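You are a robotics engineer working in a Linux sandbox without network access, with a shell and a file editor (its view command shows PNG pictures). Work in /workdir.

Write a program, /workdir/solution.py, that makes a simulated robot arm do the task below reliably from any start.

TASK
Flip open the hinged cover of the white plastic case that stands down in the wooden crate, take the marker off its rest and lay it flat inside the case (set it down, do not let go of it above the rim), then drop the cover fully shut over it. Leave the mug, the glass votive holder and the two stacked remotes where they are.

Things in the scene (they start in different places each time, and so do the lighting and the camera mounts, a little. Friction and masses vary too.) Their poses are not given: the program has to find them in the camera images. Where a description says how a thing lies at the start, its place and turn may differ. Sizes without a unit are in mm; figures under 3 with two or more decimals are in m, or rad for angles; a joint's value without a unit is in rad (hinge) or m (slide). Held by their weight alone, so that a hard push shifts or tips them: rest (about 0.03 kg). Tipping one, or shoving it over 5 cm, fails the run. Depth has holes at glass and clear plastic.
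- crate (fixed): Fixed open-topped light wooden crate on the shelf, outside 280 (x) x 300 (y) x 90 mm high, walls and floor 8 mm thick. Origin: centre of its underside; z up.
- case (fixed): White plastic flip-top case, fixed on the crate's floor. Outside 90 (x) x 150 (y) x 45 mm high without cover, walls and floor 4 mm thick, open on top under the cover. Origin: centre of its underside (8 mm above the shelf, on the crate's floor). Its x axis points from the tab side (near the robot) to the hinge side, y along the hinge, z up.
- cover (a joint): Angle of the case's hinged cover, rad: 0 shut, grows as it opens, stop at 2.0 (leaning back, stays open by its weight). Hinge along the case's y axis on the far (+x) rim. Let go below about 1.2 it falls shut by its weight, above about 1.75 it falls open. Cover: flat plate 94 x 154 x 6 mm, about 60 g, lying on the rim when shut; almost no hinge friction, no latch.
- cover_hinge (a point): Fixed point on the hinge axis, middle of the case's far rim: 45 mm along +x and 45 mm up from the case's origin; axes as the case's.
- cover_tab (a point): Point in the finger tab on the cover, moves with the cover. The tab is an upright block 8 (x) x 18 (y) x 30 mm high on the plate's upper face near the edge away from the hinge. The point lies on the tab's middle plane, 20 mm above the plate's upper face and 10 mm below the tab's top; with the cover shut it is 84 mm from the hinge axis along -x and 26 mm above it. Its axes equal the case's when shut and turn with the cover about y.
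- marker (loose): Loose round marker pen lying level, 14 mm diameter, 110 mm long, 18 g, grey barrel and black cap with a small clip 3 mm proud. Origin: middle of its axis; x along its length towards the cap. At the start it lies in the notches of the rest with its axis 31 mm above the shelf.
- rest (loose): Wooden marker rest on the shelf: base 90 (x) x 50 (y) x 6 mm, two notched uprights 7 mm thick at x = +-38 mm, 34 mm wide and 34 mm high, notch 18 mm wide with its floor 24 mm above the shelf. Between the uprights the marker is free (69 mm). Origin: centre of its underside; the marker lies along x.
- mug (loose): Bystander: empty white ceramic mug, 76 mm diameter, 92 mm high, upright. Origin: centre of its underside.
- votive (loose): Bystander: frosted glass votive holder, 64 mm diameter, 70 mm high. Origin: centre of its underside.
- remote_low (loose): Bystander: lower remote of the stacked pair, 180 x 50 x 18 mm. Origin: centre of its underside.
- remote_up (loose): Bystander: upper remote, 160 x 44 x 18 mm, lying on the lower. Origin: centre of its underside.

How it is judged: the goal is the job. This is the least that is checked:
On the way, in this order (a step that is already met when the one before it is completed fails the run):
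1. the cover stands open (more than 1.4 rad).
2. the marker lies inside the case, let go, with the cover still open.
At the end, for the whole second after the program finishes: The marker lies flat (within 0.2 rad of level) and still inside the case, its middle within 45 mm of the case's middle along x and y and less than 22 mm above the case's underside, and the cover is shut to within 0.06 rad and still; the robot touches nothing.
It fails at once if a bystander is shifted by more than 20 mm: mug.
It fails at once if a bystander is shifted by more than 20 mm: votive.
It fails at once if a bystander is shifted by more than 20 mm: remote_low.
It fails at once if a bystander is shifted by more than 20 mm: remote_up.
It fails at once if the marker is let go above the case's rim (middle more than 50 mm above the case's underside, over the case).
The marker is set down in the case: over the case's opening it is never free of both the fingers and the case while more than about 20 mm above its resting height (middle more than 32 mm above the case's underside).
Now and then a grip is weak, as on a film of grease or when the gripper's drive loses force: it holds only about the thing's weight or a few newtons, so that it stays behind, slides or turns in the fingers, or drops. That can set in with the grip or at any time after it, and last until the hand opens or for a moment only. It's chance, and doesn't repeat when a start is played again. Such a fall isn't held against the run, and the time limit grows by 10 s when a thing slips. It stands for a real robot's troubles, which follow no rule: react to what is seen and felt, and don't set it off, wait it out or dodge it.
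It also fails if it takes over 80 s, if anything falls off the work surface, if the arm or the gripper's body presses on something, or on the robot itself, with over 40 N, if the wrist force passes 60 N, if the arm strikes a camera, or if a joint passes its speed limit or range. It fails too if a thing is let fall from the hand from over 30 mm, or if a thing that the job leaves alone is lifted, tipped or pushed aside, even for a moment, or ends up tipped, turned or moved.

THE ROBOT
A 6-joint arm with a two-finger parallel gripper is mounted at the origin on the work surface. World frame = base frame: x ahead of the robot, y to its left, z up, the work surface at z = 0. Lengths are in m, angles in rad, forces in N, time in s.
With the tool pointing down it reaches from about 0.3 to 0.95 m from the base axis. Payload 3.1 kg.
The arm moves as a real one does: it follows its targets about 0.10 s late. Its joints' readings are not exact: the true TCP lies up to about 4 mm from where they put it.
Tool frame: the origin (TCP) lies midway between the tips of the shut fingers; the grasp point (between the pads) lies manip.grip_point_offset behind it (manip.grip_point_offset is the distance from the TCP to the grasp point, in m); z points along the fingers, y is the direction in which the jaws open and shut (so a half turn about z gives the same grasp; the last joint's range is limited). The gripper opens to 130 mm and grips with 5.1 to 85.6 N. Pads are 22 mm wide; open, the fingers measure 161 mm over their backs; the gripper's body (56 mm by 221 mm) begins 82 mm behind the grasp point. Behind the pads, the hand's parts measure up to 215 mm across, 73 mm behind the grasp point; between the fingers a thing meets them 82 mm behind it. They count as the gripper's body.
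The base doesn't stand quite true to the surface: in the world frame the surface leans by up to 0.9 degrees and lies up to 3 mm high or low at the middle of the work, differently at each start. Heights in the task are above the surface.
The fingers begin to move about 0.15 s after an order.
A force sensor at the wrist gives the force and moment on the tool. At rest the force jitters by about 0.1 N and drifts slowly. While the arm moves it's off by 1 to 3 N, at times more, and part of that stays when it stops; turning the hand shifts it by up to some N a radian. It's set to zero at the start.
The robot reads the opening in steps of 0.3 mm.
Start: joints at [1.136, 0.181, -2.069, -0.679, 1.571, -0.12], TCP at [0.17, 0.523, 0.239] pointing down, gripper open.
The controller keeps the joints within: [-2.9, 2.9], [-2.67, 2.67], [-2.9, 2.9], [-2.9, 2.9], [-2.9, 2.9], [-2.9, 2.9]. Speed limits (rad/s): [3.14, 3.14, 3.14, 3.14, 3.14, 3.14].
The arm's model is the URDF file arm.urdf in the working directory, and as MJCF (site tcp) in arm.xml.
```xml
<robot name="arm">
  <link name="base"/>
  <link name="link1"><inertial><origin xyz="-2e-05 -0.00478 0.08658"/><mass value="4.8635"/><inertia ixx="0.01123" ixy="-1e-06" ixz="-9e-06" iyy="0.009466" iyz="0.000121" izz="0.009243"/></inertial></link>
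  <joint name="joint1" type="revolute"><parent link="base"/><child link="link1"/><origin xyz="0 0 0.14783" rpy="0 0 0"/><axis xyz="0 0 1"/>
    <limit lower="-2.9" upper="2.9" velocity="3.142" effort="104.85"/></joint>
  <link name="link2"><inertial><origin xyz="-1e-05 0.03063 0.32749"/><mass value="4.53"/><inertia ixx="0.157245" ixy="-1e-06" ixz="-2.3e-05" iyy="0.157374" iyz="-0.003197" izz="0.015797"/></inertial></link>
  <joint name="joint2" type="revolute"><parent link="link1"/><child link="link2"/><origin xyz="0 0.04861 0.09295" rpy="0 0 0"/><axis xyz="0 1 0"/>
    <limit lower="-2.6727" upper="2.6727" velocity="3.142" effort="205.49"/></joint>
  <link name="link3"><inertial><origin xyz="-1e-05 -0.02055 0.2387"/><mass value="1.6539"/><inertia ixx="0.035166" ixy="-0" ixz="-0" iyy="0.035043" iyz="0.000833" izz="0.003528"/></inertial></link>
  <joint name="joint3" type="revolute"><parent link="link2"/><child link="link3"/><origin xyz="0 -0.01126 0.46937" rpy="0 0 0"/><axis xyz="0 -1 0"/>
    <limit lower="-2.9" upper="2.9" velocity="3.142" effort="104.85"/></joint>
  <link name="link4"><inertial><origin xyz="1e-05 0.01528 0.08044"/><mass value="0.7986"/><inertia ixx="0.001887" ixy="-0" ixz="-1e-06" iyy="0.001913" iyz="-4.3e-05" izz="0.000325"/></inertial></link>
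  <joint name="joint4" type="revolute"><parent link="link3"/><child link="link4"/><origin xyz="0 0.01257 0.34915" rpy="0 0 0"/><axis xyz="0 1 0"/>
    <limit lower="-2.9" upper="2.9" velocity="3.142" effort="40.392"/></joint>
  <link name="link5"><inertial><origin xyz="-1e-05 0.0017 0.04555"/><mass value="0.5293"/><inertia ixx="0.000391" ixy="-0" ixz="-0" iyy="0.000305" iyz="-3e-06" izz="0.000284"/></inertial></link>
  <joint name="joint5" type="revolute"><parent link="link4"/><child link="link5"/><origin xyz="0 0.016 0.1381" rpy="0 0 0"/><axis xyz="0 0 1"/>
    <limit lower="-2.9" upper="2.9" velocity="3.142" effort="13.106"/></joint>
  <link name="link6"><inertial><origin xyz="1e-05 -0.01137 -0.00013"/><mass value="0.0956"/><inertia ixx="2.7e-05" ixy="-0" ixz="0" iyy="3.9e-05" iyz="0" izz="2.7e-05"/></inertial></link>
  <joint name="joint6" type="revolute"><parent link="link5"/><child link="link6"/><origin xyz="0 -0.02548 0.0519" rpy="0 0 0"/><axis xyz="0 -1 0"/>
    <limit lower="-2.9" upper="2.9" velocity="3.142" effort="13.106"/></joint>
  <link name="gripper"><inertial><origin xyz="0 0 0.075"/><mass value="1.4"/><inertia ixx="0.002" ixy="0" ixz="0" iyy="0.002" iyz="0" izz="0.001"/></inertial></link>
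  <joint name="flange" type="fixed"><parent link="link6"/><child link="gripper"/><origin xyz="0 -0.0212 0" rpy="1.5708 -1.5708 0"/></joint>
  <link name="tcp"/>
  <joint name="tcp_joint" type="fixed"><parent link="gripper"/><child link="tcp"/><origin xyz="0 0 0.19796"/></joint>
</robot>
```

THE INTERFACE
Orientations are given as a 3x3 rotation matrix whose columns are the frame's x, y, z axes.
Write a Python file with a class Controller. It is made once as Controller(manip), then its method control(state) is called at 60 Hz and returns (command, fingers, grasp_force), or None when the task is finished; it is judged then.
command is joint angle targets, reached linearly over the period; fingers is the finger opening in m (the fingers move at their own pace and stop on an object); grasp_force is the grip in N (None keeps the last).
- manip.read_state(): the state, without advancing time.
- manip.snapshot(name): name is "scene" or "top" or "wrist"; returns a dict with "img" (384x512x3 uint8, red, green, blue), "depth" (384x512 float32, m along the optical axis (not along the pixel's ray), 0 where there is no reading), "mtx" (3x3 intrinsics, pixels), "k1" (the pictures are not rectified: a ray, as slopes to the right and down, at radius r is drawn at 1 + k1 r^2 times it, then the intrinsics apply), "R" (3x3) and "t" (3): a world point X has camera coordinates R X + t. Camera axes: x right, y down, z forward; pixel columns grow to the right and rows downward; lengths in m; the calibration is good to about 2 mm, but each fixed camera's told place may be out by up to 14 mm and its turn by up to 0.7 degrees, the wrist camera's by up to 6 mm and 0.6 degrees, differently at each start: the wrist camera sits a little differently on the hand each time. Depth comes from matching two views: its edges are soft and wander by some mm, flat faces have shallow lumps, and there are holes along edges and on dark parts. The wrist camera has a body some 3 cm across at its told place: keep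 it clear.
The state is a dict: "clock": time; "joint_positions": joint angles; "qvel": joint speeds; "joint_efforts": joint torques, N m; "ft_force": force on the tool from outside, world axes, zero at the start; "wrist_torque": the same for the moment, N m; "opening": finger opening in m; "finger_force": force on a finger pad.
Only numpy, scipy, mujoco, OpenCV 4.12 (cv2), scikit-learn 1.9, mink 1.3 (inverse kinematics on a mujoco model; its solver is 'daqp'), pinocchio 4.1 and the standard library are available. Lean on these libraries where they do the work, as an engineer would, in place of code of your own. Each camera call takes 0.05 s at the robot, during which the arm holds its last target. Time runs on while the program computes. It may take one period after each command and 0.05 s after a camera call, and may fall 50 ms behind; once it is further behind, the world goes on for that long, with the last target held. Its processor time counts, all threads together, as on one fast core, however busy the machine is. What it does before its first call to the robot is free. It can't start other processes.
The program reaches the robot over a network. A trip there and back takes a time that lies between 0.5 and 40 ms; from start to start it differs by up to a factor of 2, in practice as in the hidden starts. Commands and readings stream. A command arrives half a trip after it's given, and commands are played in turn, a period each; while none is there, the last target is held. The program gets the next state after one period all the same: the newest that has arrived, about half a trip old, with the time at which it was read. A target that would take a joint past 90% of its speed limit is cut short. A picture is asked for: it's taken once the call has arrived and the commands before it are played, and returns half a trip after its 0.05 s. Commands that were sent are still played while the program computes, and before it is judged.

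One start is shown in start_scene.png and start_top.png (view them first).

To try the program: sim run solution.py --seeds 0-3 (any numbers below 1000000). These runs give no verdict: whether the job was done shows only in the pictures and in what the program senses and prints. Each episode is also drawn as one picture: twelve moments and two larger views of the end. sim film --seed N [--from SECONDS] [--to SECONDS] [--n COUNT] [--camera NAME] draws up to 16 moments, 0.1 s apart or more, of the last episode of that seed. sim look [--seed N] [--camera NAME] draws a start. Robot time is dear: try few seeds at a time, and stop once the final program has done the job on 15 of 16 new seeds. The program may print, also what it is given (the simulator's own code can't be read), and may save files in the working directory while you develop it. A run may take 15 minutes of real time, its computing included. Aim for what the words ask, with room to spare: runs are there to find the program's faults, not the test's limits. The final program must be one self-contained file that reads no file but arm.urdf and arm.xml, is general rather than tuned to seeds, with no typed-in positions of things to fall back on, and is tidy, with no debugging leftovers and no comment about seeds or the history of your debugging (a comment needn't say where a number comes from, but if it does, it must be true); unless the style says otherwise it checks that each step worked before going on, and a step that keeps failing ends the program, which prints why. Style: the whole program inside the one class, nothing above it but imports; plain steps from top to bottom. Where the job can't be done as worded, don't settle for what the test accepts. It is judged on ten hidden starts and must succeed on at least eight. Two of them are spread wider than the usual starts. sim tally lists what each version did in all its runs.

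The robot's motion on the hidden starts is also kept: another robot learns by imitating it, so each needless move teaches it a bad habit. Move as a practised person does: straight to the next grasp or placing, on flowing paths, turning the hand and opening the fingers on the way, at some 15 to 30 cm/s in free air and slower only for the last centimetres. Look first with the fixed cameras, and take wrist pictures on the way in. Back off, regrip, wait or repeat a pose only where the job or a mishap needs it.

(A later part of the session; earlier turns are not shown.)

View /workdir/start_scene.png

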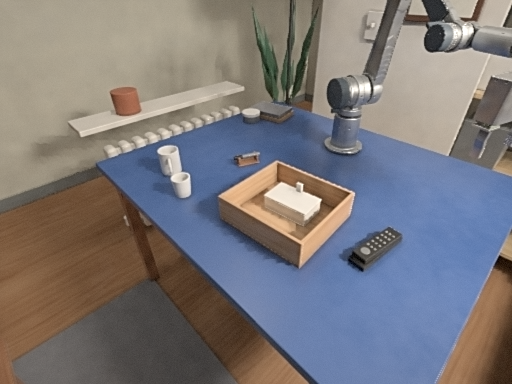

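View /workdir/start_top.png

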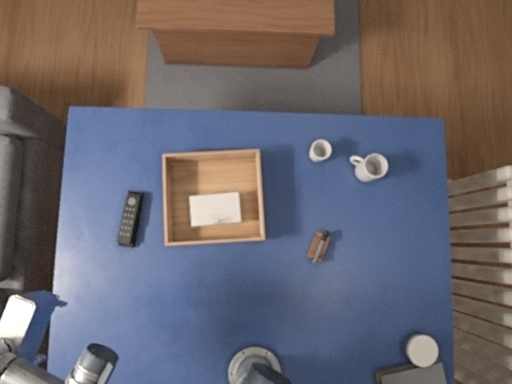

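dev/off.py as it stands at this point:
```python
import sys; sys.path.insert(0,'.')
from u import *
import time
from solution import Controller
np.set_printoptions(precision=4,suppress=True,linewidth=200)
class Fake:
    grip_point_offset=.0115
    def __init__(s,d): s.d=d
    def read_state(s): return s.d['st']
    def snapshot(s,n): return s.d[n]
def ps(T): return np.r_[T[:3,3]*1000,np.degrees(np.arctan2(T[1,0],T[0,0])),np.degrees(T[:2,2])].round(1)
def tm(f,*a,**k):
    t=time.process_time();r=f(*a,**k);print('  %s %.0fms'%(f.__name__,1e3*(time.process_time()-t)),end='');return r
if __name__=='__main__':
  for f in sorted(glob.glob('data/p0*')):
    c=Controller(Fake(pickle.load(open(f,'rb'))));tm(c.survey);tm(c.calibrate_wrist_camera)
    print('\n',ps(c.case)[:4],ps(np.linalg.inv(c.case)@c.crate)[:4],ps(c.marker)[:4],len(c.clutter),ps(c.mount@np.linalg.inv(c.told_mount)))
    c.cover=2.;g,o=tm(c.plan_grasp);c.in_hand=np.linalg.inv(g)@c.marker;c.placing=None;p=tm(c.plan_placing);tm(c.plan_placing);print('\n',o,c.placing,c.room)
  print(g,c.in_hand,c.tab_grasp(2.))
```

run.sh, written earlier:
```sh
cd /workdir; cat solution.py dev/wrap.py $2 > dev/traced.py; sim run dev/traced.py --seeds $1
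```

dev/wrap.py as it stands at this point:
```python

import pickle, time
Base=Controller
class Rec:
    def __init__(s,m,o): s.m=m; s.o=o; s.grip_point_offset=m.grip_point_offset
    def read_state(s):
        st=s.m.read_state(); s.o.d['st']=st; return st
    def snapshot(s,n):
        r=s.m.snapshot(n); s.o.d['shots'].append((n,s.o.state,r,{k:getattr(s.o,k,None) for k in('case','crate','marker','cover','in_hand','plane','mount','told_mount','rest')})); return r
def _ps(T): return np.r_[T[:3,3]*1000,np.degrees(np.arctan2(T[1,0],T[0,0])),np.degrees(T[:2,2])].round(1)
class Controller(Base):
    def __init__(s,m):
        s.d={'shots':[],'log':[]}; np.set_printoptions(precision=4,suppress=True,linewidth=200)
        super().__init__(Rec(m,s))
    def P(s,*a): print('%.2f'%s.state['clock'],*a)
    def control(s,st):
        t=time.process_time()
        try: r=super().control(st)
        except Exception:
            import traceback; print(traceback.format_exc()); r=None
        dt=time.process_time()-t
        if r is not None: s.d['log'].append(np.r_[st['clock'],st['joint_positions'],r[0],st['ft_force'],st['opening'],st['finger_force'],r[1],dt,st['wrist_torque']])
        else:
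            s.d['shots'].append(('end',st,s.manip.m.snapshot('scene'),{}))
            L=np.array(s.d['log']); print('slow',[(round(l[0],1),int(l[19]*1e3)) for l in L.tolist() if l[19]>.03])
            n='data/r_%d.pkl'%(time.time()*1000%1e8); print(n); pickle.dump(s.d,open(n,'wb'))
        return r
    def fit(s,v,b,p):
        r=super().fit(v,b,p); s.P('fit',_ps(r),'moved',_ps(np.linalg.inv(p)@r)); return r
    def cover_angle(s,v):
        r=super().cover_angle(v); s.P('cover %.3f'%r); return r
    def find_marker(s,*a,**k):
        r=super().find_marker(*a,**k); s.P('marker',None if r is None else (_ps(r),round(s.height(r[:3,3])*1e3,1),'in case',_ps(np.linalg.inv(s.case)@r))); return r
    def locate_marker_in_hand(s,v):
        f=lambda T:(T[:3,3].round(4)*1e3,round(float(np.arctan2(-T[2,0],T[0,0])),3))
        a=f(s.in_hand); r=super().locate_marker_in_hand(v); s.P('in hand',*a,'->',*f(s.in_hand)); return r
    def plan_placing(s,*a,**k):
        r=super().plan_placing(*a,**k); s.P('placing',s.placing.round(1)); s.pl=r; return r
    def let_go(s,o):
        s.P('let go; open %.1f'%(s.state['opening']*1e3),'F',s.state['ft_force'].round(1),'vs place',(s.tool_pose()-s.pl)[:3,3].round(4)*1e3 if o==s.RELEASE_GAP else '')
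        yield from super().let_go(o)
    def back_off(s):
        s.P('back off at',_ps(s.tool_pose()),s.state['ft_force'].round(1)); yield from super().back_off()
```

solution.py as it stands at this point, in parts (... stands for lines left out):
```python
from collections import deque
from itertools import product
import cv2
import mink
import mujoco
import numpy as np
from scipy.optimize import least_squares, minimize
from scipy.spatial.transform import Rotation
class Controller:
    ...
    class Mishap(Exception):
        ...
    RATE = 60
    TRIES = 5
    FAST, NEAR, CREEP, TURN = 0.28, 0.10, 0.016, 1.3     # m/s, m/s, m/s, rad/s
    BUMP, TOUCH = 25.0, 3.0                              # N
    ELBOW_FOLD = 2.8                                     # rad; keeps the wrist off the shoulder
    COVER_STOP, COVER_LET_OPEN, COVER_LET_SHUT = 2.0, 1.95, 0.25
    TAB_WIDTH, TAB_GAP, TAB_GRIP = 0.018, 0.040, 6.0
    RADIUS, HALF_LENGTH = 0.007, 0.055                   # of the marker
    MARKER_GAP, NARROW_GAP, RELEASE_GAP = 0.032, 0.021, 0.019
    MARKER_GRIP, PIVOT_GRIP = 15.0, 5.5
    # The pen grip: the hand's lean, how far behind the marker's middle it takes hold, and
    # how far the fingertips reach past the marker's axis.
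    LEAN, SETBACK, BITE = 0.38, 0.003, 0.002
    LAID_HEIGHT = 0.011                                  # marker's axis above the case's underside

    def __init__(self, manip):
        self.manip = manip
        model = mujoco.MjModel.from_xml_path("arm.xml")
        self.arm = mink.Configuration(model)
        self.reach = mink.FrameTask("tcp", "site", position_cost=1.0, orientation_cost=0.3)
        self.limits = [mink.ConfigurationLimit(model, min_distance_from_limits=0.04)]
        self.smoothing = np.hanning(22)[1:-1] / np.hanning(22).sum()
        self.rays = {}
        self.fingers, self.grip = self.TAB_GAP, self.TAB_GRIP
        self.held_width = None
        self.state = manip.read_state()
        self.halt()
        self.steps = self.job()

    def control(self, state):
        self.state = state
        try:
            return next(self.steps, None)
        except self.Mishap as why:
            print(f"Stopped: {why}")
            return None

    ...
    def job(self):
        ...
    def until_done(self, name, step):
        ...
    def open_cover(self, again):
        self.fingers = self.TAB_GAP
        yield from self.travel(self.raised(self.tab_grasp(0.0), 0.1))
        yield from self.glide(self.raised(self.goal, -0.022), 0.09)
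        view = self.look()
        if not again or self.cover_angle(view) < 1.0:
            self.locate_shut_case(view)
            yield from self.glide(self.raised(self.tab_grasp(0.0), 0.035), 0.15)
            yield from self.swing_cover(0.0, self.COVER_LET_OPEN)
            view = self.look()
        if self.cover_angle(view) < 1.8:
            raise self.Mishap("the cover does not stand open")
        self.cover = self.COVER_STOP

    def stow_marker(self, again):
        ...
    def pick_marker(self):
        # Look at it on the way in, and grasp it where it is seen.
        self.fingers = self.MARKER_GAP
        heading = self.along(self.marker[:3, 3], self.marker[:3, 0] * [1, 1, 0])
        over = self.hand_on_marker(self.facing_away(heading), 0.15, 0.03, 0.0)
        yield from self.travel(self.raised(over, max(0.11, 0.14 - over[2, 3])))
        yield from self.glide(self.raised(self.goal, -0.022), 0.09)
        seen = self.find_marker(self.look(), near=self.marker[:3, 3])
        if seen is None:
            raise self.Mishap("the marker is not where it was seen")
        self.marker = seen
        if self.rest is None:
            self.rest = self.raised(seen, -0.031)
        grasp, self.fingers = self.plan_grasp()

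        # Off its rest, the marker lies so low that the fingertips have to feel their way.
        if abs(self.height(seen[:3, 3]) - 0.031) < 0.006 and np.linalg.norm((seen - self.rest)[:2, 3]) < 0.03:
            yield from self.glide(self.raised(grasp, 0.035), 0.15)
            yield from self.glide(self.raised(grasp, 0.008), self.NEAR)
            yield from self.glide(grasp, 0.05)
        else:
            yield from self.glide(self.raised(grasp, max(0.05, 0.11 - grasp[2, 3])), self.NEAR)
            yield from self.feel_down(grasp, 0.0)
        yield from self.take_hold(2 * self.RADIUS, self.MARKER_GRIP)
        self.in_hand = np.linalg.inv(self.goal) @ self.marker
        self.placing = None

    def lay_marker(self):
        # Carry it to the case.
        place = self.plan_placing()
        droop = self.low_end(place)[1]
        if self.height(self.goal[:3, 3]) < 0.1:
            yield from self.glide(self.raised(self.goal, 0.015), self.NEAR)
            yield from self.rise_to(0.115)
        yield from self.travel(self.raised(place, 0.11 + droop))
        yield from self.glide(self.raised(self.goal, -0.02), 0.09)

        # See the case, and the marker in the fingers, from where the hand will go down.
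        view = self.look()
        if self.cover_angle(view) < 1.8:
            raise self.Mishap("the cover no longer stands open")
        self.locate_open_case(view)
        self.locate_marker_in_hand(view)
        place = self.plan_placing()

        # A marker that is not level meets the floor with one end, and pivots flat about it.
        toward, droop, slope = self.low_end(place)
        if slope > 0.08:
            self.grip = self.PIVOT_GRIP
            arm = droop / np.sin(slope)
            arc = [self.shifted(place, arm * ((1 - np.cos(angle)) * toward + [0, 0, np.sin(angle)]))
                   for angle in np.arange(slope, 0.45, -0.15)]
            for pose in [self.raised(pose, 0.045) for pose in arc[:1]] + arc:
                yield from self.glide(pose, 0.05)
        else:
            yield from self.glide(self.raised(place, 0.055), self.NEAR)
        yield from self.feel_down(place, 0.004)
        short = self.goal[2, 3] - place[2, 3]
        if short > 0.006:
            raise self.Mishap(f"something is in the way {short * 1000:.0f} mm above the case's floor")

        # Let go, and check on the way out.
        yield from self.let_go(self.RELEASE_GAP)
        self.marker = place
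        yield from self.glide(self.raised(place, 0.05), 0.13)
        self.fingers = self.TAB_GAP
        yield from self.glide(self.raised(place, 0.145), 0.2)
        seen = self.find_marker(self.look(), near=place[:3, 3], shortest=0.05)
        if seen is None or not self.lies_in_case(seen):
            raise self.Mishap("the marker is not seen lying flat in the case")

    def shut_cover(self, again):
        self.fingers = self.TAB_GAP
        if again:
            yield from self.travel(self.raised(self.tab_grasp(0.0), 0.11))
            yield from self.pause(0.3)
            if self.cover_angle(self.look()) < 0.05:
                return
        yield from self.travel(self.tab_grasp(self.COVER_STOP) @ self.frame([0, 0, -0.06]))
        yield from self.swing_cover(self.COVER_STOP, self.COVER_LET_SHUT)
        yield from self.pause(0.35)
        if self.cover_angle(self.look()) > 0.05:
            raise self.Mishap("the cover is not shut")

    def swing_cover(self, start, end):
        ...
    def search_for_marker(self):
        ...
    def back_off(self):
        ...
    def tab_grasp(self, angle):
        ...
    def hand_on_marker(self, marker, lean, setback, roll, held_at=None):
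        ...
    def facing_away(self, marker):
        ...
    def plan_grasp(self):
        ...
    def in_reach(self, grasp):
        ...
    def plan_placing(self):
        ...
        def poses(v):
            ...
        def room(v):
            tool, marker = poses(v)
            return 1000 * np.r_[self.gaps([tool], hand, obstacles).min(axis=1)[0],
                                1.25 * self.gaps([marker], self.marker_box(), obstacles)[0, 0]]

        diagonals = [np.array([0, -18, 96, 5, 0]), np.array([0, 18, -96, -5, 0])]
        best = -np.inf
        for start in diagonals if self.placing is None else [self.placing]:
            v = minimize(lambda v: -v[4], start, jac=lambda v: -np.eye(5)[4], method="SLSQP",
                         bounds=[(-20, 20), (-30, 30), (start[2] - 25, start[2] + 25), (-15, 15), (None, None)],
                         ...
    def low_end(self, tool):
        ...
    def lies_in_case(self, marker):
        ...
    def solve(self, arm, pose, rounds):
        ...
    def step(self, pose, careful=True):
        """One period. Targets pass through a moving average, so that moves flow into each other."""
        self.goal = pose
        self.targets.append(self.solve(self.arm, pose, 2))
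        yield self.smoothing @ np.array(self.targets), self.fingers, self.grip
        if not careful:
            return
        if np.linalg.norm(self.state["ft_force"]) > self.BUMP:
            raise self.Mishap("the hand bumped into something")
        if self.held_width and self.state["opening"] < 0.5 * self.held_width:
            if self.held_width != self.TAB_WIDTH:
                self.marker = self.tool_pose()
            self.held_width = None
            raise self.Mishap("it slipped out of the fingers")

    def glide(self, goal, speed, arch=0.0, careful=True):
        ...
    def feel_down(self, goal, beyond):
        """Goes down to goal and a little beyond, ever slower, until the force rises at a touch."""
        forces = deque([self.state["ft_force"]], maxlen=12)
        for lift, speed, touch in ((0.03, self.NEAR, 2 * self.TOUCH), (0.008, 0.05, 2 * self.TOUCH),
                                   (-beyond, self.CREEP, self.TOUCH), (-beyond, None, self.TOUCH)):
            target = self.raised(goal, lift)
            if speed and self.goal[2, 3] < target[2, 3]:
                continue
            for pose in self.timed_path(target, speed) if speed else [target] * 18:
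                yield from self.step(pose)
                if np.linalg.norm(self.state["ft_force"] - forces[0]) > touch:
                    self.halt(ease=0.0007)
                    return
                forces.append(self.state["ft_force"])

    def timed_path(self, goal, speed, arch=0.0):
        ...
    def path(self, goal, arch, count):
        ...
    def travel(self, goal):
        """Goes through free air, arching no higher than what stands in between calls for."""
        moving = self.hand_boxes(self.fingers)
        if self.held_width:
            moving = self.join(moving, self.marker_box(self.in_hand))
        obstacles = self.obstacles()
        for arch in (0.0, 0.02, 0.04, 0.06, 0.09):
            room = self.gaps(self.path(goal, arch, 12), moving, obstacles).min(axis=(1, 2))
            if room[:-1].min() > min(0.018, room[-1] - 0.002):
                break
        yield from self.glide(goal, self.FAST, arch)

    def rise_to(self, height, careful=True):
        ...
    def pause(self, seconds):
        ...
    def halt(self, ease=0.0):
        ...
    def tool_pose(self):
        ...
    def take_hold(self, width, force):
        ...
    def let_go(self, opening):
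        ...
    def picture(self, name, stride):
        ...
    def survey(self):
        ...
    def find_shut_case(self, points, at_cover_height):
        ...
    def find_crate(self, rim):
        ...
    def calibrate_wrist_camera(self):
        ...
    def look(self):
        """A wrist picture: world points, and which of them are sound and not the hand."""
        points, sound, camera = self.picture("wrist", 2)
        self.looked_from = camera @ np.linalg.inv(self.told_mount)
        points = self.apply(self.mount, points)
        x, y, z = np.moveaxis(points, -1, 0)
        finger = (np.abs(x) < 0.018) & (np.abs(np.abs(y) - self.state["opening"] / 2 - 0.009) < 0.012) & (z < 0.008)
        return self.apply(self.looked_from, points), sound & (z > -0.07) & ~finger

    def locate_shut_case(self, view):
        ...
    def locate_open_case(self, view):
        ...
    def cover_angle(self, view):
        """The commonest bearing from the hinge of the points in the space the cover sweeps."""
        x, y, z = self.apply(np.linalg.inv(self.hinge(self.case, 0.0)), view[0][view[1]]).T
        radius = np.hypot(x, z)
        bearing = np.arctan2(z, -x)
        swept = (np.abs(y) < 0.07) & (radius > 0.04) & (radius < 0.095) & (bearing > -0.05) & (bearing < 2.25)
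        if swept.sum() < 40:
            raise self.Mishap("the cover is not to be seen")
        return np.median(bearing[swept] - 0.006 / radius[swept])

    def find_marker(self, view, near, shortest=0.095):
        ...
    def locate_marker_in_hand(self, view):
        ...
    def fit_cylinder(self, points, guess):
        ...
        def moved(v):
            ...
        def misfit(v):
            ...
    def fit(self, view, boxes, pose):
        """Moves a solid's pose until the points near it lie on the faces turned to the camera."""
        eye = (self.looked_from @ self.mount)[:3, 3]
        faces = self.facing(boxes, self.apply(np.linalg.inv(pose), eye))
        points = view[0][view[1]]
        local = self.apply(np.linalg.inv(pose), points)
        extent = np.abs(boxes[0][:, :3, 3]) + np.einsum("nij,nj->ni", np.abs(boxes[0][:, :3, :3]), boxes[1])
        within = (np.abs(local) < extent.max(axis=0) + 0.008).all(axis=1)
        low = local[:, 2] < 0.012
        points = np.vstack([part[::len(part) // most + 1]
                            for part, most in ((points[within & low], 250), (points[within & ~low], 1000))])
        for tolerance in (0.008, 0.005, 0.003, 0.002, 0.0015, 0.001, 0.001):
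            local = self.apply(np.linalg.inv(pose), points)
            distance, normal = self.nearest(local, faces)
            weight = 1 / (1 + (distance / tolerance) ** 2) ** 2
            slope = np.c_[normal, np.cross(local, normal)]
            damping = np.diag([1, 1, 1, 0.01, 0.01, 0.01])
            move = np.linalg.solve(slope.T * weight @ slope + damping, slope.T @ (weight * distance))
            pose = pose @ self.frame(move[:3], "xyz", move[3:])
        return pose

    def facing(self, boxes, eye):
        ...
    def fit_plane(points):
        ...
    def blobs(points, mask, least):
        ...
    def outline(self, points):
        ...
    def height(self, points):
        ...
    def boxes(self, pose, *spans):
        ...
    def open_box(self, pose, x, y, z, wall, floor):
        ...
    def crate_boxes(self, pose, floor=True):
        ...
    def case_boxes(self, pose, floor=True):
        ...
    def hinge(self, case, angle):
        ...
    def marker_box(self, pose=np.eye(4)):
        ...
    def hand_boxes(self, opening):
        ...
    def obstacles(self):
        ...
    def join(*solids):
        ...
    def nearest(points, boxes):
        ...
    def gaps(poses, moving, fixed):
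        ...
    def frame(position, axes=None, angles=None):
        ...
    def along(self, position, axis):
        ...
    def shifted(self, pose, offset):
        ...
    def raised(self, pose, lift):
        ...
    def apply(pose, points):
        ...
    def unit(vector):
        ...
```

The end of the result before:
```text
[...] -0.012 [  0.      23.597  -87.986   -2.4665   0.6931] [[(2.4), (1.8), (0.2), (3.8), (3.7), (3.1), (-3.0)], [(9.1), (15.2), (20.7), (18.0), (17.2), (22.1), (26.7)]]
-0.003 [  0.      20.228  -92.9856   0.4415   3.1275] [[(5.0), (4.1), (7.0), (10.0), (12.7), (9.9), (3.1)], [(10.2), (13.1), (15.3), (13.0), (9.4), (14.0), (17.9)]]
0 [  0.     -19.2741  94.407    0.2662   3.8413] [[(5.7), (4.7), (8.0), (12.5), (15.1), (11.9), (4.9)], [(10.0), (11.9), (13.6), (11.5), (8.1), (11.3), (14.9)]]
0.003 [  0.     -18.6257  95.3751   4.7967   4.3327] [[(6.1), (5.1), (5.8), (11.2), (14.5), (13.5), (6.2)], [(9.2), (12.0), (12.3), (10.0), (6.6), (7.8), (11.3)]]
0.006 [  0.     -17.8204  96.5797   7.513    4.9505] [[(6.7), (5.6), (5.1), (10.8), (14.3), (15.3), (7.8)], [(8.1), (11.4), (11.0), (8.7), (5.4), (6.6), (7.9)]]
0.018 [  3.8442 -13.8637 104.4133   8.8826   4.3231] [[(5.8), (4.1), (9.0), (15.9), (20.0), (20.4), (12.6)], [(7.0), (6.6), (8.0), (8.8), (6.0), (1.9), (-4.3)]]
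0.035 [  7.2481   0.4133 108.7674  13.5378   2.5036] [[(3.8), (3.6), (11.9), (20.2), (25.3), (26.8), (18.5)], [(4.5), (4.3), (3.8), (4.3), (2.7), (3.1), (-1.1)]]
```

```bash
cd /workdir; sed -i 's/LEAN, SETBACK, BITE = 0.38, 0.003/LEAN, SETBACK, BITE = 0.38, 0.007/' solution.py; sed -i "s/    def let_go(s,o):/    def feel_down(s,g,b):\n        yield from super().feel_down(g,b); s.P('felt at',round((s.goal-g)[2,3]*1e3,1))\n    def let_go(s,o):/; /s.P('let go/d" dev/wrap.py; sh dev/run.sh 1-4
```

```text
seed 1: ran (20.58 s)
  peaks (forces smoothed over 0.04 s; joint_speed as a share of its limit): {'wrist_N': 17.9, 'joint_speed': 0.53}
  printed:
    1.98 fit [570.1 211.8  -3.9   7.5   0.7  -0.1] moved [ 1.4  3.9 -0.2 -0.6  0.6 -0.2]
    5.39 cover 1.999
    7.69 marker (array([ 461.1, -296. ,   29. ,  162.1,    0.6,   -0.2]), np.float64(32.6), 'in case', array([-118.8, -488.3,   24.8,  157. ,   -0. ,   -0.1]))
    9.13 placing [ -0.   17.6 -96.9  -9.6   5.1]
    11.72 cover 1.926
    11.72 fit [536.3 200.7   4.1   5.    0.6   0.3] moved [ 1.  -0.4 -0.2 -0.2 -0.   0.4]
    11.72 fit [570.4 211.7  -4.3   7.6   0.6   0.2] moved [ 0.2 -0.1 -0.5  0.1  0.   0.3]
    11.72 in hand [ 6.5 -0.   0.6] -0.38 -> [ 5.3 -0.2  0.9] -0.373
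    11.72 placing [ -0.   17.9 -96.5  -9.5   4.9]
    13.59 felt at 1.0
    14.69 marker (array([535.6, 217.6,  14.9, 130.2,   0.2,  -0.2]), np.float64(18.3), 'in case', array([  0.6,  16.9,  10.9, 125.2,  -0.5,  -0.4]))
    19.12 cover 0.005
    Done: the marker lies in the case and the cover is shut.
    slow [(0.0, 362), (2.0, 51), (7.7, 53), (9.1, 117), (11.7, 100), (14.7, 43)]
    data/r_17955400.pkl
seed 2: ran (19.51 s)
  peaks (forces smoothed over 0.04 s; joint_speed as a share of its limit): {'wrist_N': 9.41, 'joint_speed': 0.7}
  printed:
    2.39 fit [618.5 101.3  -3.2  -7.1  -0.1  -0.2] moved [-2.5  3.9  0.   0.1 -0.1 -0.3]
    5.78 cover 2.004
    7.39 marker (array([ 448.8, -149.7,   25. ,  163.7,   -0. ,    0. ]), np.float64(29.5), 'in case', array([ -43.8, -305.5,   21.6, -176.5,   -0. ,    0.3]))
    8.87 placing [  0.  -17.6  96.9   9.6   5.1]
    10.63 cover 1.936
    10.63 fit [595.5 123.6   4.7 -20.   -0.1  -0.6] moved [ 1.6  1.3 -0.1 -0.2  0.1 -0.4]
    10.63 fit [619.7 102.   -3.3  -7.3  -0.1  -0.7] moved [ 1.   0.8 -0.2 -0.2  0.1 -0.5]
    10.63 in hand [6.5 0.  0.6] -0.38 -> [4.9 0.1 0.4] -0.38
    10.63 placing [  0.  -18.1  96.2   9.4   4.7]
    12.52 felt at 1.0
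    13.62 marker (array([ 590.2,  106.9,   15.4, -145.1,   -0.4,   -0.3]), np.float64(18.6), 'in case', array([   0.7,  -17.4,   10.8, -125. ,   -0.4,    0.2]))
    18.05 cover 0.001
    Done: the marker lies in the case and the cover is shut.
    slow [(0.0, 350), (2.4, 42), (7.4, 43), (8.9, 70), (10.6, 80), (13.6, 50)]
    data/r_17955848.pkl
seed 3: ran (20.47 s)
  peaks (forces smoothed over 0.04 s; joint_speed as a share of its limit): {'wrist_N': 15.42, 'joint_speed': 0.48}
  printed:
    2.24 fit [553.9 114.8  -4.7   1.2  -0.5  -0.6] moved [ 3.4  1.2  0.5 -0.  -0.5 -0.6]
    5.62 cover 2.008
    7.61 marker (array([ 523.9, -346.4,   23.3, -166.7,   -0.6,   -0.1]), np.float64(32.9), 'in case', array([  81.7, -448.1,   25. , -158.1,   -0.2,    0.4]))
    9.07 placing [  0.   17.6 -96.9  -9.6   5.1]
    11.62 cover 1.933
    11.62 fit [512.8 108.8   2.3  -8.5  -0.7  -0.6] moved [ 1.8 -0.  -0.5  0.2 -0.2 -0.1]
    11.62 fit [555.  116.   -5.    1.4  -0.8  -0.6] moved [ 1.1  1.2 -0.3  0.1 -0.3 -0. ]
    11.62 in hand [6.5 0.  0.6] -0.38 -> [7.4 0.1 1.5] -0.371
    11.62 placing [ -0.   17.3 -97.3 -11.7   5.3]
    13.53 felt at 0.4
    14.62 marker (array([515.7, 126.6,  13.3, 115.6,   0.1,  -0.2]), np.float64(18.1), 'in case', array([  0.3,  18.1,  10.7, 124.1,   0.7,   0.5]))
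    19.02 cover 0.009
    Done: the marker lies in the case and the cover is shut.
    slow [(0.0, 361), (2.2, 48), (7.6, 42), (9.1, 144), (11.6, 173), (14.6, 31)]
    data/r_17952624.pkl
seed 4: ran (20.22 s)
  peaks (forces smoothed over 0.04 s; joint_speed as a share of its limit): {'wrist_N': 14.62, 'joint_speed': 0.52}
  printed:
    2.64 fit [620.2  18.1  -0.4  -7.5   0.8  -0. ] moved [ 5.3 -0.2 -0.3  1.5  0.8  0.1]
    6.01 cover 2.016
    7.74 marker (array([ 479.4, -312.6,   32.8, -179. ,    0.8,    0. ]), np.float64(31.5), 'in case', array([ -14.3, -343.7,   23.6, -162.3,   -0. ,    0. ]))
    9.19 placing [  0.   17.6 -96.9  -9.6   5.1]
    11.22 cover 1.933
    11.22 fit [592.7  12.9   7.5 -16.7   0.7  -0.1] moved [ 1.5  0.7 -0.4 -0.1 -0.  -0.1]
    11.22 fit [620.4  19.9  -0.7  -7.3   0.6  -0.1] moved [ 0.   1.8 -0.3  0.2 -0.1 -0.1]
    11.22 in hand [ 6.5 -0.   0.6] -0.38 -> [7.  0.4 1.8] -0.366
    11.22 placing [ -0.   17.3 -97.4  -9.9   5.4]
    13.19 felt at -0.1
    14.29 marker (array([593.6,  24.4,  18.3, 107. ,   0.1,  -0.3]), np.float64(18.3), 'in case', array([ -2.5,  11.3,  10.7, 123.7,  -0.5,  -0.3]))
    18.73 cover 0.009
    Done: the marker lies in the case and the cover is shut.
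    slow [(0.0, 356), (2.6, 46), (7.7, 44), (9.2, 146), (11.2, 89), (14.3, 48)]
    data/r_17953505.pkl
seed 1 drawn, picture: /workdir/pics/film_21_1.png
seed 2 drawn, picture: /workdir/pics/film_21_2.png
seed 3 drawn, picture: /workdir/pics/film_21_3.png
seed 4 drawn, picture: /workdir/pics/film_21_4.png
4 run
```

```bash
cd /workdir; cat > dev/plot.py <<'E'
from off import *
o=[]
for f in sys.argv[1:]:
    L=np.array(pickle.load(open(f,'rb'))['log']);_,i=np.unique(L[:,0],return_index=True);L=L[i];t=L[:,0];P=np.array([fk(l[1:7])[0] for l in L])
    v=np.linalg.norm(np.gradient(cv2.GaussianBlur(P,(1,5),1),cv2.GaussianBlur(t[:,None],(1,5),1)[:,0],axis=0),axis=1);k=1800/t[-1]
    im=np.full((380,1800,3),255,np.uint8)
    for s in range(int(t[-1])+1):cv2.line(im,(int(s*k),0),(int(s*k),380),(230,230,230));cv2.putText(im,str(s),(int(s*k),12),0,.4,(0,0,0))
    for g in(0,100,200,300):cv2.line(im,(0,370-g),(1800,370-g),(200,200,200))
    for y,c in((v*1e3,(255,0,0)),(P[:,2]*1e3,(0,160,0)),(np.linalg.norm(L[:,13:16],axis=1)*10,(0,0,255)),(L[:,16]*1e3,(0,0,0))):
        cv2.polylines(im,[np.c_[t*k,370-y].astype(np.int32)],False,c,1,cv2.LINE_AA)
    o.append(im)
cv2.imwrite('m.png',np.vstack(o))
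E
python dev/plot.py data/r_17955400.pkl data/r_17955848.pkl data/r_17952624.pkl data/r_17953505.pkl; sim film --seed 3 --from 11.4 --to 14.7 --n 12
```

View /workdir/m.png

```text
picture: /workdir/pics/part_0_3.png
```

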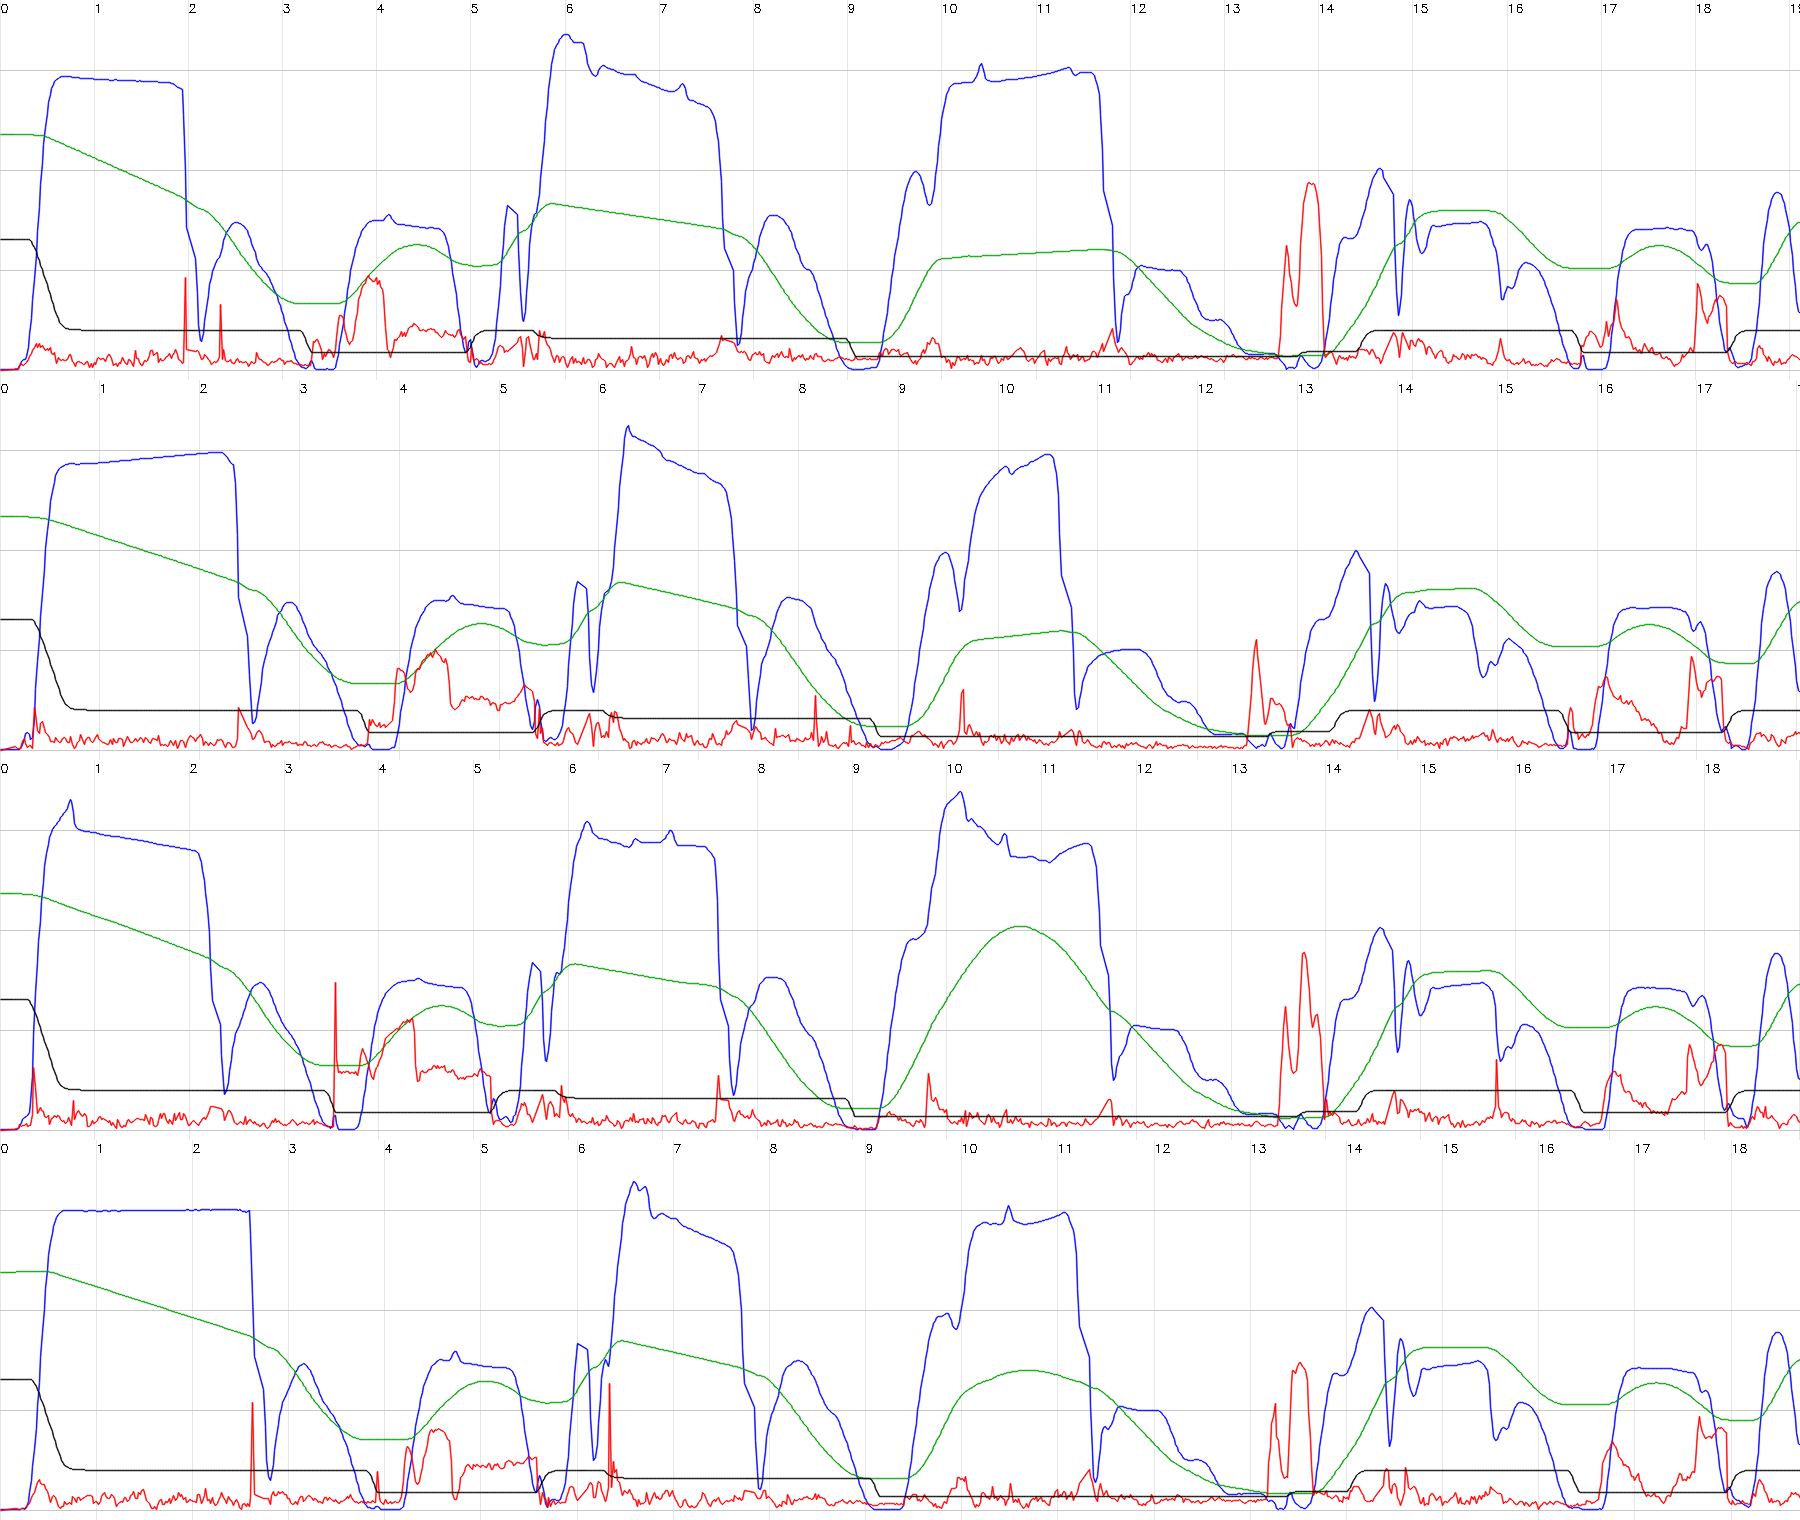

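```bash
cd /workdir; python - <<'E'
s=open('solution.py').read()
def rep(a,b):
    global s
    assert s.count(a)>=1,a
    s=s.replace(a,b)
rep("(-15, 15), (None","(-6, 6), (None")
rep("ease=0.0007","ease=0.0011")
rep("""        self.state = state
        try:""","""        self.state = state
        self.readings.append(state["ft_force"])
        self.force = np.median(self.readings, axis=0)
        try:""")
rep("        self.rays = {}\n","        self.rays = {}\n        self.readings = deque(maxlen=3)\n")
rep('np.linalg.norm(self.state["ft_force"]) > self.BUMP','np.linalg.norm(self.force) > self.BUMP')
rep('deque([self.state["ft_force"]], maxlen=12)','deque([self.force], maxlen=12)')
rep('np.linalg.norm(self.state["ft_force"] - forces[0])','np.linalg.norm(self.force - forces[0])')
rep('forces.append(self.state["ft_force"])','forces.append(self.force)')
rep("self.raised(self.goal, -0.022), 0.09","self.raised(self.goal, -0.028), 0.08")
rep("self.raised(self.goal, -0.02), 0.09","self.raised(self.goal, -0.025), 0.07")
rep("self.raised(self.tab_grasp(0.0), 0.1))","self.raised(self.tab_grasp(0.0), 0.11))")
rep("max(0.11, 0.14 - over","max(0.125, 0.15 - over")
rep("0.11 + droop","0.12 + droop")
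rep("min(0.018, room","min(0.012, room")
rep("""        return np.median(bearing[swept] - 0.006 / radius[swept])""","""        angle = np.median(bearing[swept])
        eye_x, _, eye_z = self.apply(np.linalg.inv(self.hinge(self.case, 0.0)), self.eye)
        upper_face_seen = np.arctan2(eye_z, -eye_x) > angle
        return angle - upper_face_seen * 0.006 / np.median(radius[swept])""")
rep("""        eye = (self.looked_from @ self.mount)[:3, 3]
""","")
rep("np.linalg.inv(pose), eye)","np.linalg.inv(pose), self.eye)")
rep("""        points = self.apply(self.mount, points)
""","""        self.eye = (self.looked_from @ self.mount)[:3, 3]
        points = self.apply(self.mount, points)
""")
rep("The commonest bearing","The median bearing")
open('solution.py','w').write(s)
E
cat > dev/inj.py <<'E'

Traced=Controller
class Controller(Traced):
    fired=None; until=-1
    def control(s,st):
        r=super().control(st)
        if r is None: return r
        if s.fired is None: s.fired=set()
        if s.held_width:
            p=s.apply(np.linalg.inv(s.case),s.tool_pose()[:3,3]); k=s.apply(np.linalg.inv(s.crate),s.tool_pose()[:3,3]); tab=s.held_width==s.TAB_WIDTH
            for name,c in s.when(p,k,tab).items():
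                if c and name not in s.fired:
                    s.fired.add(name); s.until=st['clock']+(.6 if tab else .22); s.wide=.03 if tab else .017; s.P('INJECT',name,p)
        if st['clock']<s.until and r[1]==0: return r[0],s.wide,r[2]
        return r
E
mk(){ cat dev/inj.py > dev/i_$1.py; echo "    def when(s,p,k,tab): return $2" >> dev/i_$1.py; }
mk a "dict(tab1=tab and s.cover==0 and p[2]>.08, table=not tab and p[2]>.09, tab2=tab and s.cover>0 and p[0]<.06)"
mk b "dict(crate=not tab and k[1]>-.17 and p[2]>.09)"
mk c "dict(rest=not tab and s.fired==set(), case=not tab and p[1]>-.1 and p[2]>.09)"
sh dev/run.sh 5 dev/i_a.py; sh dev/run.sh 7-8 dev/i_b.py; sh dev/run.sh 9 dev/i_c.py
```

```text
seed 5: ran (30.18 s)
  peaks (forces smoothed over 0.04 s; joint_speed as a share of its limit): {'wrist_N': 12.56, 'joint_speed': 0.9}
  printed:
    2.06 fit [534.8 188.1  -3.4  -3.7   0.5  -0.7] moved [ 0.5  7.  -0.6  1.   0.6 -0.7]
    3.88 INJECT tab1 [-0.03    0.0001  0.0816]
    Try 1 to open the cover failed: it slipped out of the fingers
    4.76 back off at [571.1 155.  115.2 -16.2 -13.7   4.2] [0.8 0.4 0.1]
    6.01 cover 0.003
    6.01 fit [534.8 188.   -3.2  -3.7   0.5  -0.7] moved [-0.1  0.3  0.1  0.1 -0.1 -0. ]
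    9.37 cover 2.016
    11.62 marker (array([ 359.4, -292.5,   22.5,  158.5,    0.7,   -0.3]), np.float64(30.3), 'in case', array([   8.2, -491.6,   22.1,  175. ,    0. ,    0.5]))
    13.12 placing [  0.7  17.7 -97.8  -6.    4.7]
    13.82 INJECT table [ 0.0012 -0.4905  0.0916]
    Try 1 to lay the marker in the case failed: it slipped out of the fingers
    14.30 back off at [ 425.7 -201.9  111.4  -33.2   16.2  -11.4] [ 0.8 -0.2 -0.1]
    15.38 marker (array([ 410.1, -221. ,   -1.5,  150.8,    0.7,   -0.4]), np.float64(5.8), 'in case', array([  36.8, -408.9,   -2.4,  167.3,    0.1,    0.4]))
    16.03 marker (array([ 410.2, -220.6,   -1.2,  150.8,    0.7,   -0.4]), np.float64(6.1), 'in case', array([  36.8, -408.6,   -2.1,  167.3,    0.1,    0.4]))
    18.42 felt at 1.9
    18.93 placing [  1.4 -17.6  99.1   1.1   4.5]
    21.32 cover 2.025
    21.32 fit [493.1 180.1   4.8 -16.9   0.1  -0.7] moved [ 2.7 -0.7 -0.4 -0.4 -0.4 -0.1]
    21.32 fit [536.7 187.1  -3.3  -3.8   0.5  -0.7] moved [ 1.9 -0.7 -0.1 -0.1  0.  -0. ]
    21.32 in hand [ 5.7 -0.   2.3] -0.381 -> [ 6.4 -0.2  1.5] -0.387
    21.32 placing [  1.4 -17.6  99.1   0.6   4. ]
    23.23 felt at 1.8
    24.32 marker (array([ 492.8,  165.6,   15.5, -140.1,   -0.1,   -0.1]), np.float64(18.6), 'in case', array([   3.8,  -13.8,   10.8, -123.3,   -0.3,    0.5]))
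    27.12 INJECT tab2 [0.0589 0.0011 0.1194]
    28.75 cover 0.015
    Done: the marker lies in the case and the cover is shut.
    slow [(0.0, 216), (2.1, 53), (6.0, 31), (13.1, 96), (16.0, 31), (18.9, 60), (21.3, 81), (24.3, 45)]
    data/r_18062775.pkl
seed 5 drawn, picture: /workdir/pics/film_22_5.png
1 run
seed 7: ran (27.42 s)
  peaks (forces smoothed over 0.04 s; joint_speed as a share of its limit): {'wrist_N': 13.56, 'joint_speed': 0.49}
  printed:
    1.98 fit [542.  205.    0.3  -4.8  -0.1  -0.5] moved [-0.3  2.  -0.4 -0.7 -0.1 -0.5]
    5.37 cover 2.014
    7.96 marker (array([ 392.9, -306.5,   24.6,  172.4,   -0. ,    0. ]), np.float64(29.1), 'in case', array([-160.3, -532.8,   21. ,  167.7,    0.1,    0.5]))
    9.49 placing [  0.7 -17.7  97.8   6.    4.7]
    11.61 INJECT crate [ 0.0024 -0.2006  0.1193]
    Try 1 to lay the marker in the case failed: it slipped out of the fingers
    12.09 back off at [512.6 180.6 132.8  55.1   8.8  19.8] [-0.1  1.   0.4]
    13.39 marker (array([ 512.2,  105.6,   13.8, -145.2,   -0.3,   -0.2]), np.float64(14.5), 'in case', array([  -7.4, -132.2,    6.3, -149.9,   -0.2,    0.3]))
    14.18 marker (array([ 512.6,  105.8,   13.8, -144.5,   -0.3,   -0.2]), np.float64(14.4), 'in case', array([  -7. , -131.9,    6.2, -149.3,   -0.2,    0.3]))
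    16.44 felt at 0.0
    16.93 placing [  0.7 -17.7  97.8   6.    4.7]
    18.31 cover 2.021
    18.31 fit [510.1 237.7   8.4   4.2  -0.1  -0.7] moved [ 1.5 -0.3 -0.3 -0.5 -0.1 -0.1]
    18.31 fit [543.1 204.7   0.2  -4.9   0.   -0.6] moved [ 1.1 -0.2 -0.1 -0.   0.1 -0.1]
    18.31 in hand [ 7. -0. -2.] -0.0 -> [ 7.4  0.5 -2.5] -0.002
    18.31 placing [  1.  -17.8  98.1   6.    4.5]
    20.43 felt at 1.4
    21.52 marker (array([ 515.6,  218.2,   18.9, -120.3,   -0.3,   -0.5]), np.float64(18.5), 'in case', array([   4. ,  -19.8,   10.7, -124.5,   -0.1,    0.2]))
    25.96 cover 0.009
    Done: the marker lies in the case and the cover is shut.
    slow [(0.0, 233), (2.0, 55), (8.0, 47), (9.5, 61), (13.4, 50), (14.2, 172), (16.9, 96), (18.3, 175), (21.5, 67)]
    data/r_18148023.pkl
seed 8: ran (37.68 s, 0.05 s of it while the program computed)
  peaks (forces smoothed over 0.04 s; joint_speed as a share of its limit): {'wrist_N': 16.28, 'joint_speed': 0.65}
  printed:
    2.47 fit [636.2 181.3  -4.5   4.7   0.6   0.4] moved [ 1.9  0.6 -0.  -0.7  0.7  0.3]
    5.88 cover 2.027
    7.91 marker (array([ 458.2, -161.6,   28.5,  154.9,    0.4,   -0.2]), np.float64(28.7), 'in case', array([-168.1, -327.7,   21. ,  153.2,   -0.3,   -0.6]))
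    9.38 placing [  0.7  17.7 -97.8  -6.    4.7]
    10.97 INJECT crate [-0.0599 -0.164   0.1147]
    Try 1 to lay the marker in the case failed: it slipped out of the fingers
    11.45 back off at [603.2 144.  127.1 -49.5  10.1 -18.2] [ 0.5  1.6 -0.4]
    13.10 marker (array([ 579.1,   62.6,   11.4, -171.6,    0.7,    0.1]), np.float64(14.5), 'in case', array([ -40.6, -106.9,    6.7, -173.2,    0. ,   -0.3]))
    13.90 marker (array([ 578.1,   62.3,   10.8, -171.7,    0.7,    0.1]), np.float64(13.9), 'in case', array([ -41.6, -107.2,    6.2, -173.3,    0. ,   -0.3]))
    16.08 felt at 3.6
    16.57 placing [  4.9 -15.  107.8   1.3   4.9]
    18.35 cover 2.039
    18.35 fit [619.9 171.    3.3   1.1   0.5   0.2] moved [ 3.3  0.4 -0.1 -0.5 -0.1 -0.2]
    18.35 fit [637.6 181.1  -4.6   4.6   0.5   0.2] moved [ 1.4 -0.4 -0.1 -0.  -0.1 -0.2]
    18.35 in hand [17.8 -1.2  1.4] -0.001 -> [19.4  0.2  0.4] 0.009
    18.35 placing [  6.1 -15.  109.3   1.3   4.2]
    20.15 felt at 6.1
    Try 2 to lay the marker in the case failed: something is in the way 6 mm above the case's floor
    20.15 back off at [616.8 139.5  20.   63.3   8.3  19.2] [-1.5 -0.1  5.5]
    20.83 placing [  6.1 -15.  109.3   1.3   4.2]
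    21.22 cover 1.999
    21.22 fit [619.6 170.9   3.3   1.    0.6   0.3] moved [-0.2 -0.1  0.  -0.1  0.1  0. ]
    21.22 fit [637.5 181.3  -4.7   4.7   0.5   0.2] moved [-0.1  0.2 -0.   0.1  0.  -0. ]
    21.22 in hand [19.4  0.2  0.4] 0.009 -> [21.7  2.5  4.8] -0.535
    21.22 placing [  6.1 -15.1 109.3  -0.   -1.6]
    Try 3 to lay the marker in the case failed: it slipped out of the fingers
    21.45 back off at [618.4 137.7 132.7  63.2   8.4  19.1] [ 0.  -0.5  0.6]
    22.90 marker (array([ 612.4,  142.6,   34.8, -127. ,   13.1,   17.4]), np.float64(38.8), 'in case', array([  -8.1,  -28.3,   31.2, -128.1,   12.8,   16.9]))
    23.88 marker (array([ 614.4,  143.1,   34.3, -127.4,   13. ,   17. ]), np.float64(38.3), 'in case', array([  -6.1,  -27.9,   30.8, -128.5,   12.7,   16.5]))
    25.97 felt at 0.0
    26.45 placing [  0.7  17.7 -97.8  -6.    4.7]
    28.73 cover 1.986
    28.73 fit [618.  172.8   3.2   0.8   0.9   0.2] moved [-1.6  1.9 -0.2 -0.2  0.3 -0.1]
    28.73 fit [636.  183.6  -5.    4.7   0.7   0.1] moved [-1.3  2.4 -0.3  0.   0.2 -0.1]
    28.73 in hand [6.5 0.  0.6] -0.38 -> [6.8 0.4 0.7] -0.386
    28.73 placing [  0.6  17.6 -97.9  -6.    4.8]
    30.68 felt at 1.4
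    31.76 marker (array([614. , 187.4,  13.8, 125.4,   0.2,  -0.3]), np.float64(18.1), 'in case', array([ -4. ,  14.6,  10.6, 124.5,  -0.7,  -0.5]))
    36.21 cover 0.008
    Done: the marker lies in the case and the cover is shut.
    slow [(0.0, 224), (2.5, 42), (7.9, 39), (9.4, 150), (13.1, 88), (13.9, 160), (16.6, 138), (18.4, 221), (20.8, 35), (21.2, 173), (22.9, 92), (23.9, 167), (26.4, 215), (28.7, 170), (31.8, 61)]
    data/r_18198949.pkl
seed 7 drawn, picture: /workdir/pics/film_24_7.png
seed 8 drawn, picture: /workdir/pics/film_24_8.png
2 run
seed 9: ran (23.92 s)
  peaks (forces smoothed over 0.04 s; joint_speed as a share of its limit): {'wrist_N': 13.57, 'joint_speed': 0.9}
  printed:
    2.32 fit [580.5 140.6  -5.8   4.6   0.9   0.5] moved [-1.9 -1.9 -0.1 -0.6  1.   0.4]
    5.76 cover 2.004
    8.42 marker (array([ 311.5, -315.6,   31.1,  131.1,    0.2,   -0.2]), np.float64(29.0), 'in case', array([-370.3, -400.2,   21. ,  114.9,   -0.9,   -0.4]))
    9.88 placing [  0.7 -17.7  97.8   6.    4.7]
    9.88 INJECT rest [-0.3731 -0.3962  0.0195]
    Try 1 to lay the marker in the case failed: it slipped out of the fingers
    10.37 back off at [ 307.1 -311.3   56.1  -48.9   10.2  -11.7] [-0.2 -0.4 -1. ]
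    11.72 marker (array([ 310.5, -316.4,   31.2,  130.9,    0.2,   -0.2]), np.float64(29.0), 'in case', array([-371.5, -400.7,   21. ,  114.6,   -0.9,   -0.4]))
    12.34 marker (array([ 309.9, -315.5,   31.1,  131.9,    0.2,   -0.2]), np.float64(29.0), 'in case', array([-371.7, -399.7,   21. ,  115.7,   -0.9,   -0.4]))
    13.82 placing [  0.7 -17.7  97.8   6.    4.7]
    16.25 INJECT case [-0.0343 -0.0963  0.1327]
    16.57 cover 2.017
    16.57 fit [556.2 173.    2.1  16.7   0.7   0.4] moved [ 1.8  0.5 -0.2  0.4 -0.3 -0. ]
    16.57 fit [581.9 141.1  -5.8   4.6   0.9   0.3] moved [ 1.4  0.3  0.   0.  -0.  -0.1]
    Try 2 to lay the marker in the case failed: the marker is not to be seen in the fingers
    16.57 back off at [553.7 148.7 133.1  70.2   2.3  20.7] [0.4 0.9 0.2]
    16.75 placing [  0.7 -17.7  97.8   6.    4.7]
    Try 3 to lay the marker in the case failed: it slipped out of the fingers
    16.77 back off at [554.9 148.8 128.9  70.4   2.3  20.8] [-0.3 -0.6 -0.1]
    18.30 marker (array([ 540.8,  187.5,   12.8, -100.4,    0.1,    0.5]), np.float64(18.4), 'in case', array([ -10.8,   18.3,   10.7, -117. ,   -0.5,    0.3]))
    22.46 cover 0.009
    Done: the marker lies in the case and the cover is shut.
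    slow [(0.0, 401), (2.3, 79), (5.8, 45), (8.4, 82), (9.9, 109), (11.7, 67), (12.3, 85), (13.8, 102), (16.6, 123), (16.8, 36), (18.3, 67)]
    data/r_18300047.pkl
seed 9 drawn, picture: /workdir/pics/film_25_9.png
1 run
```

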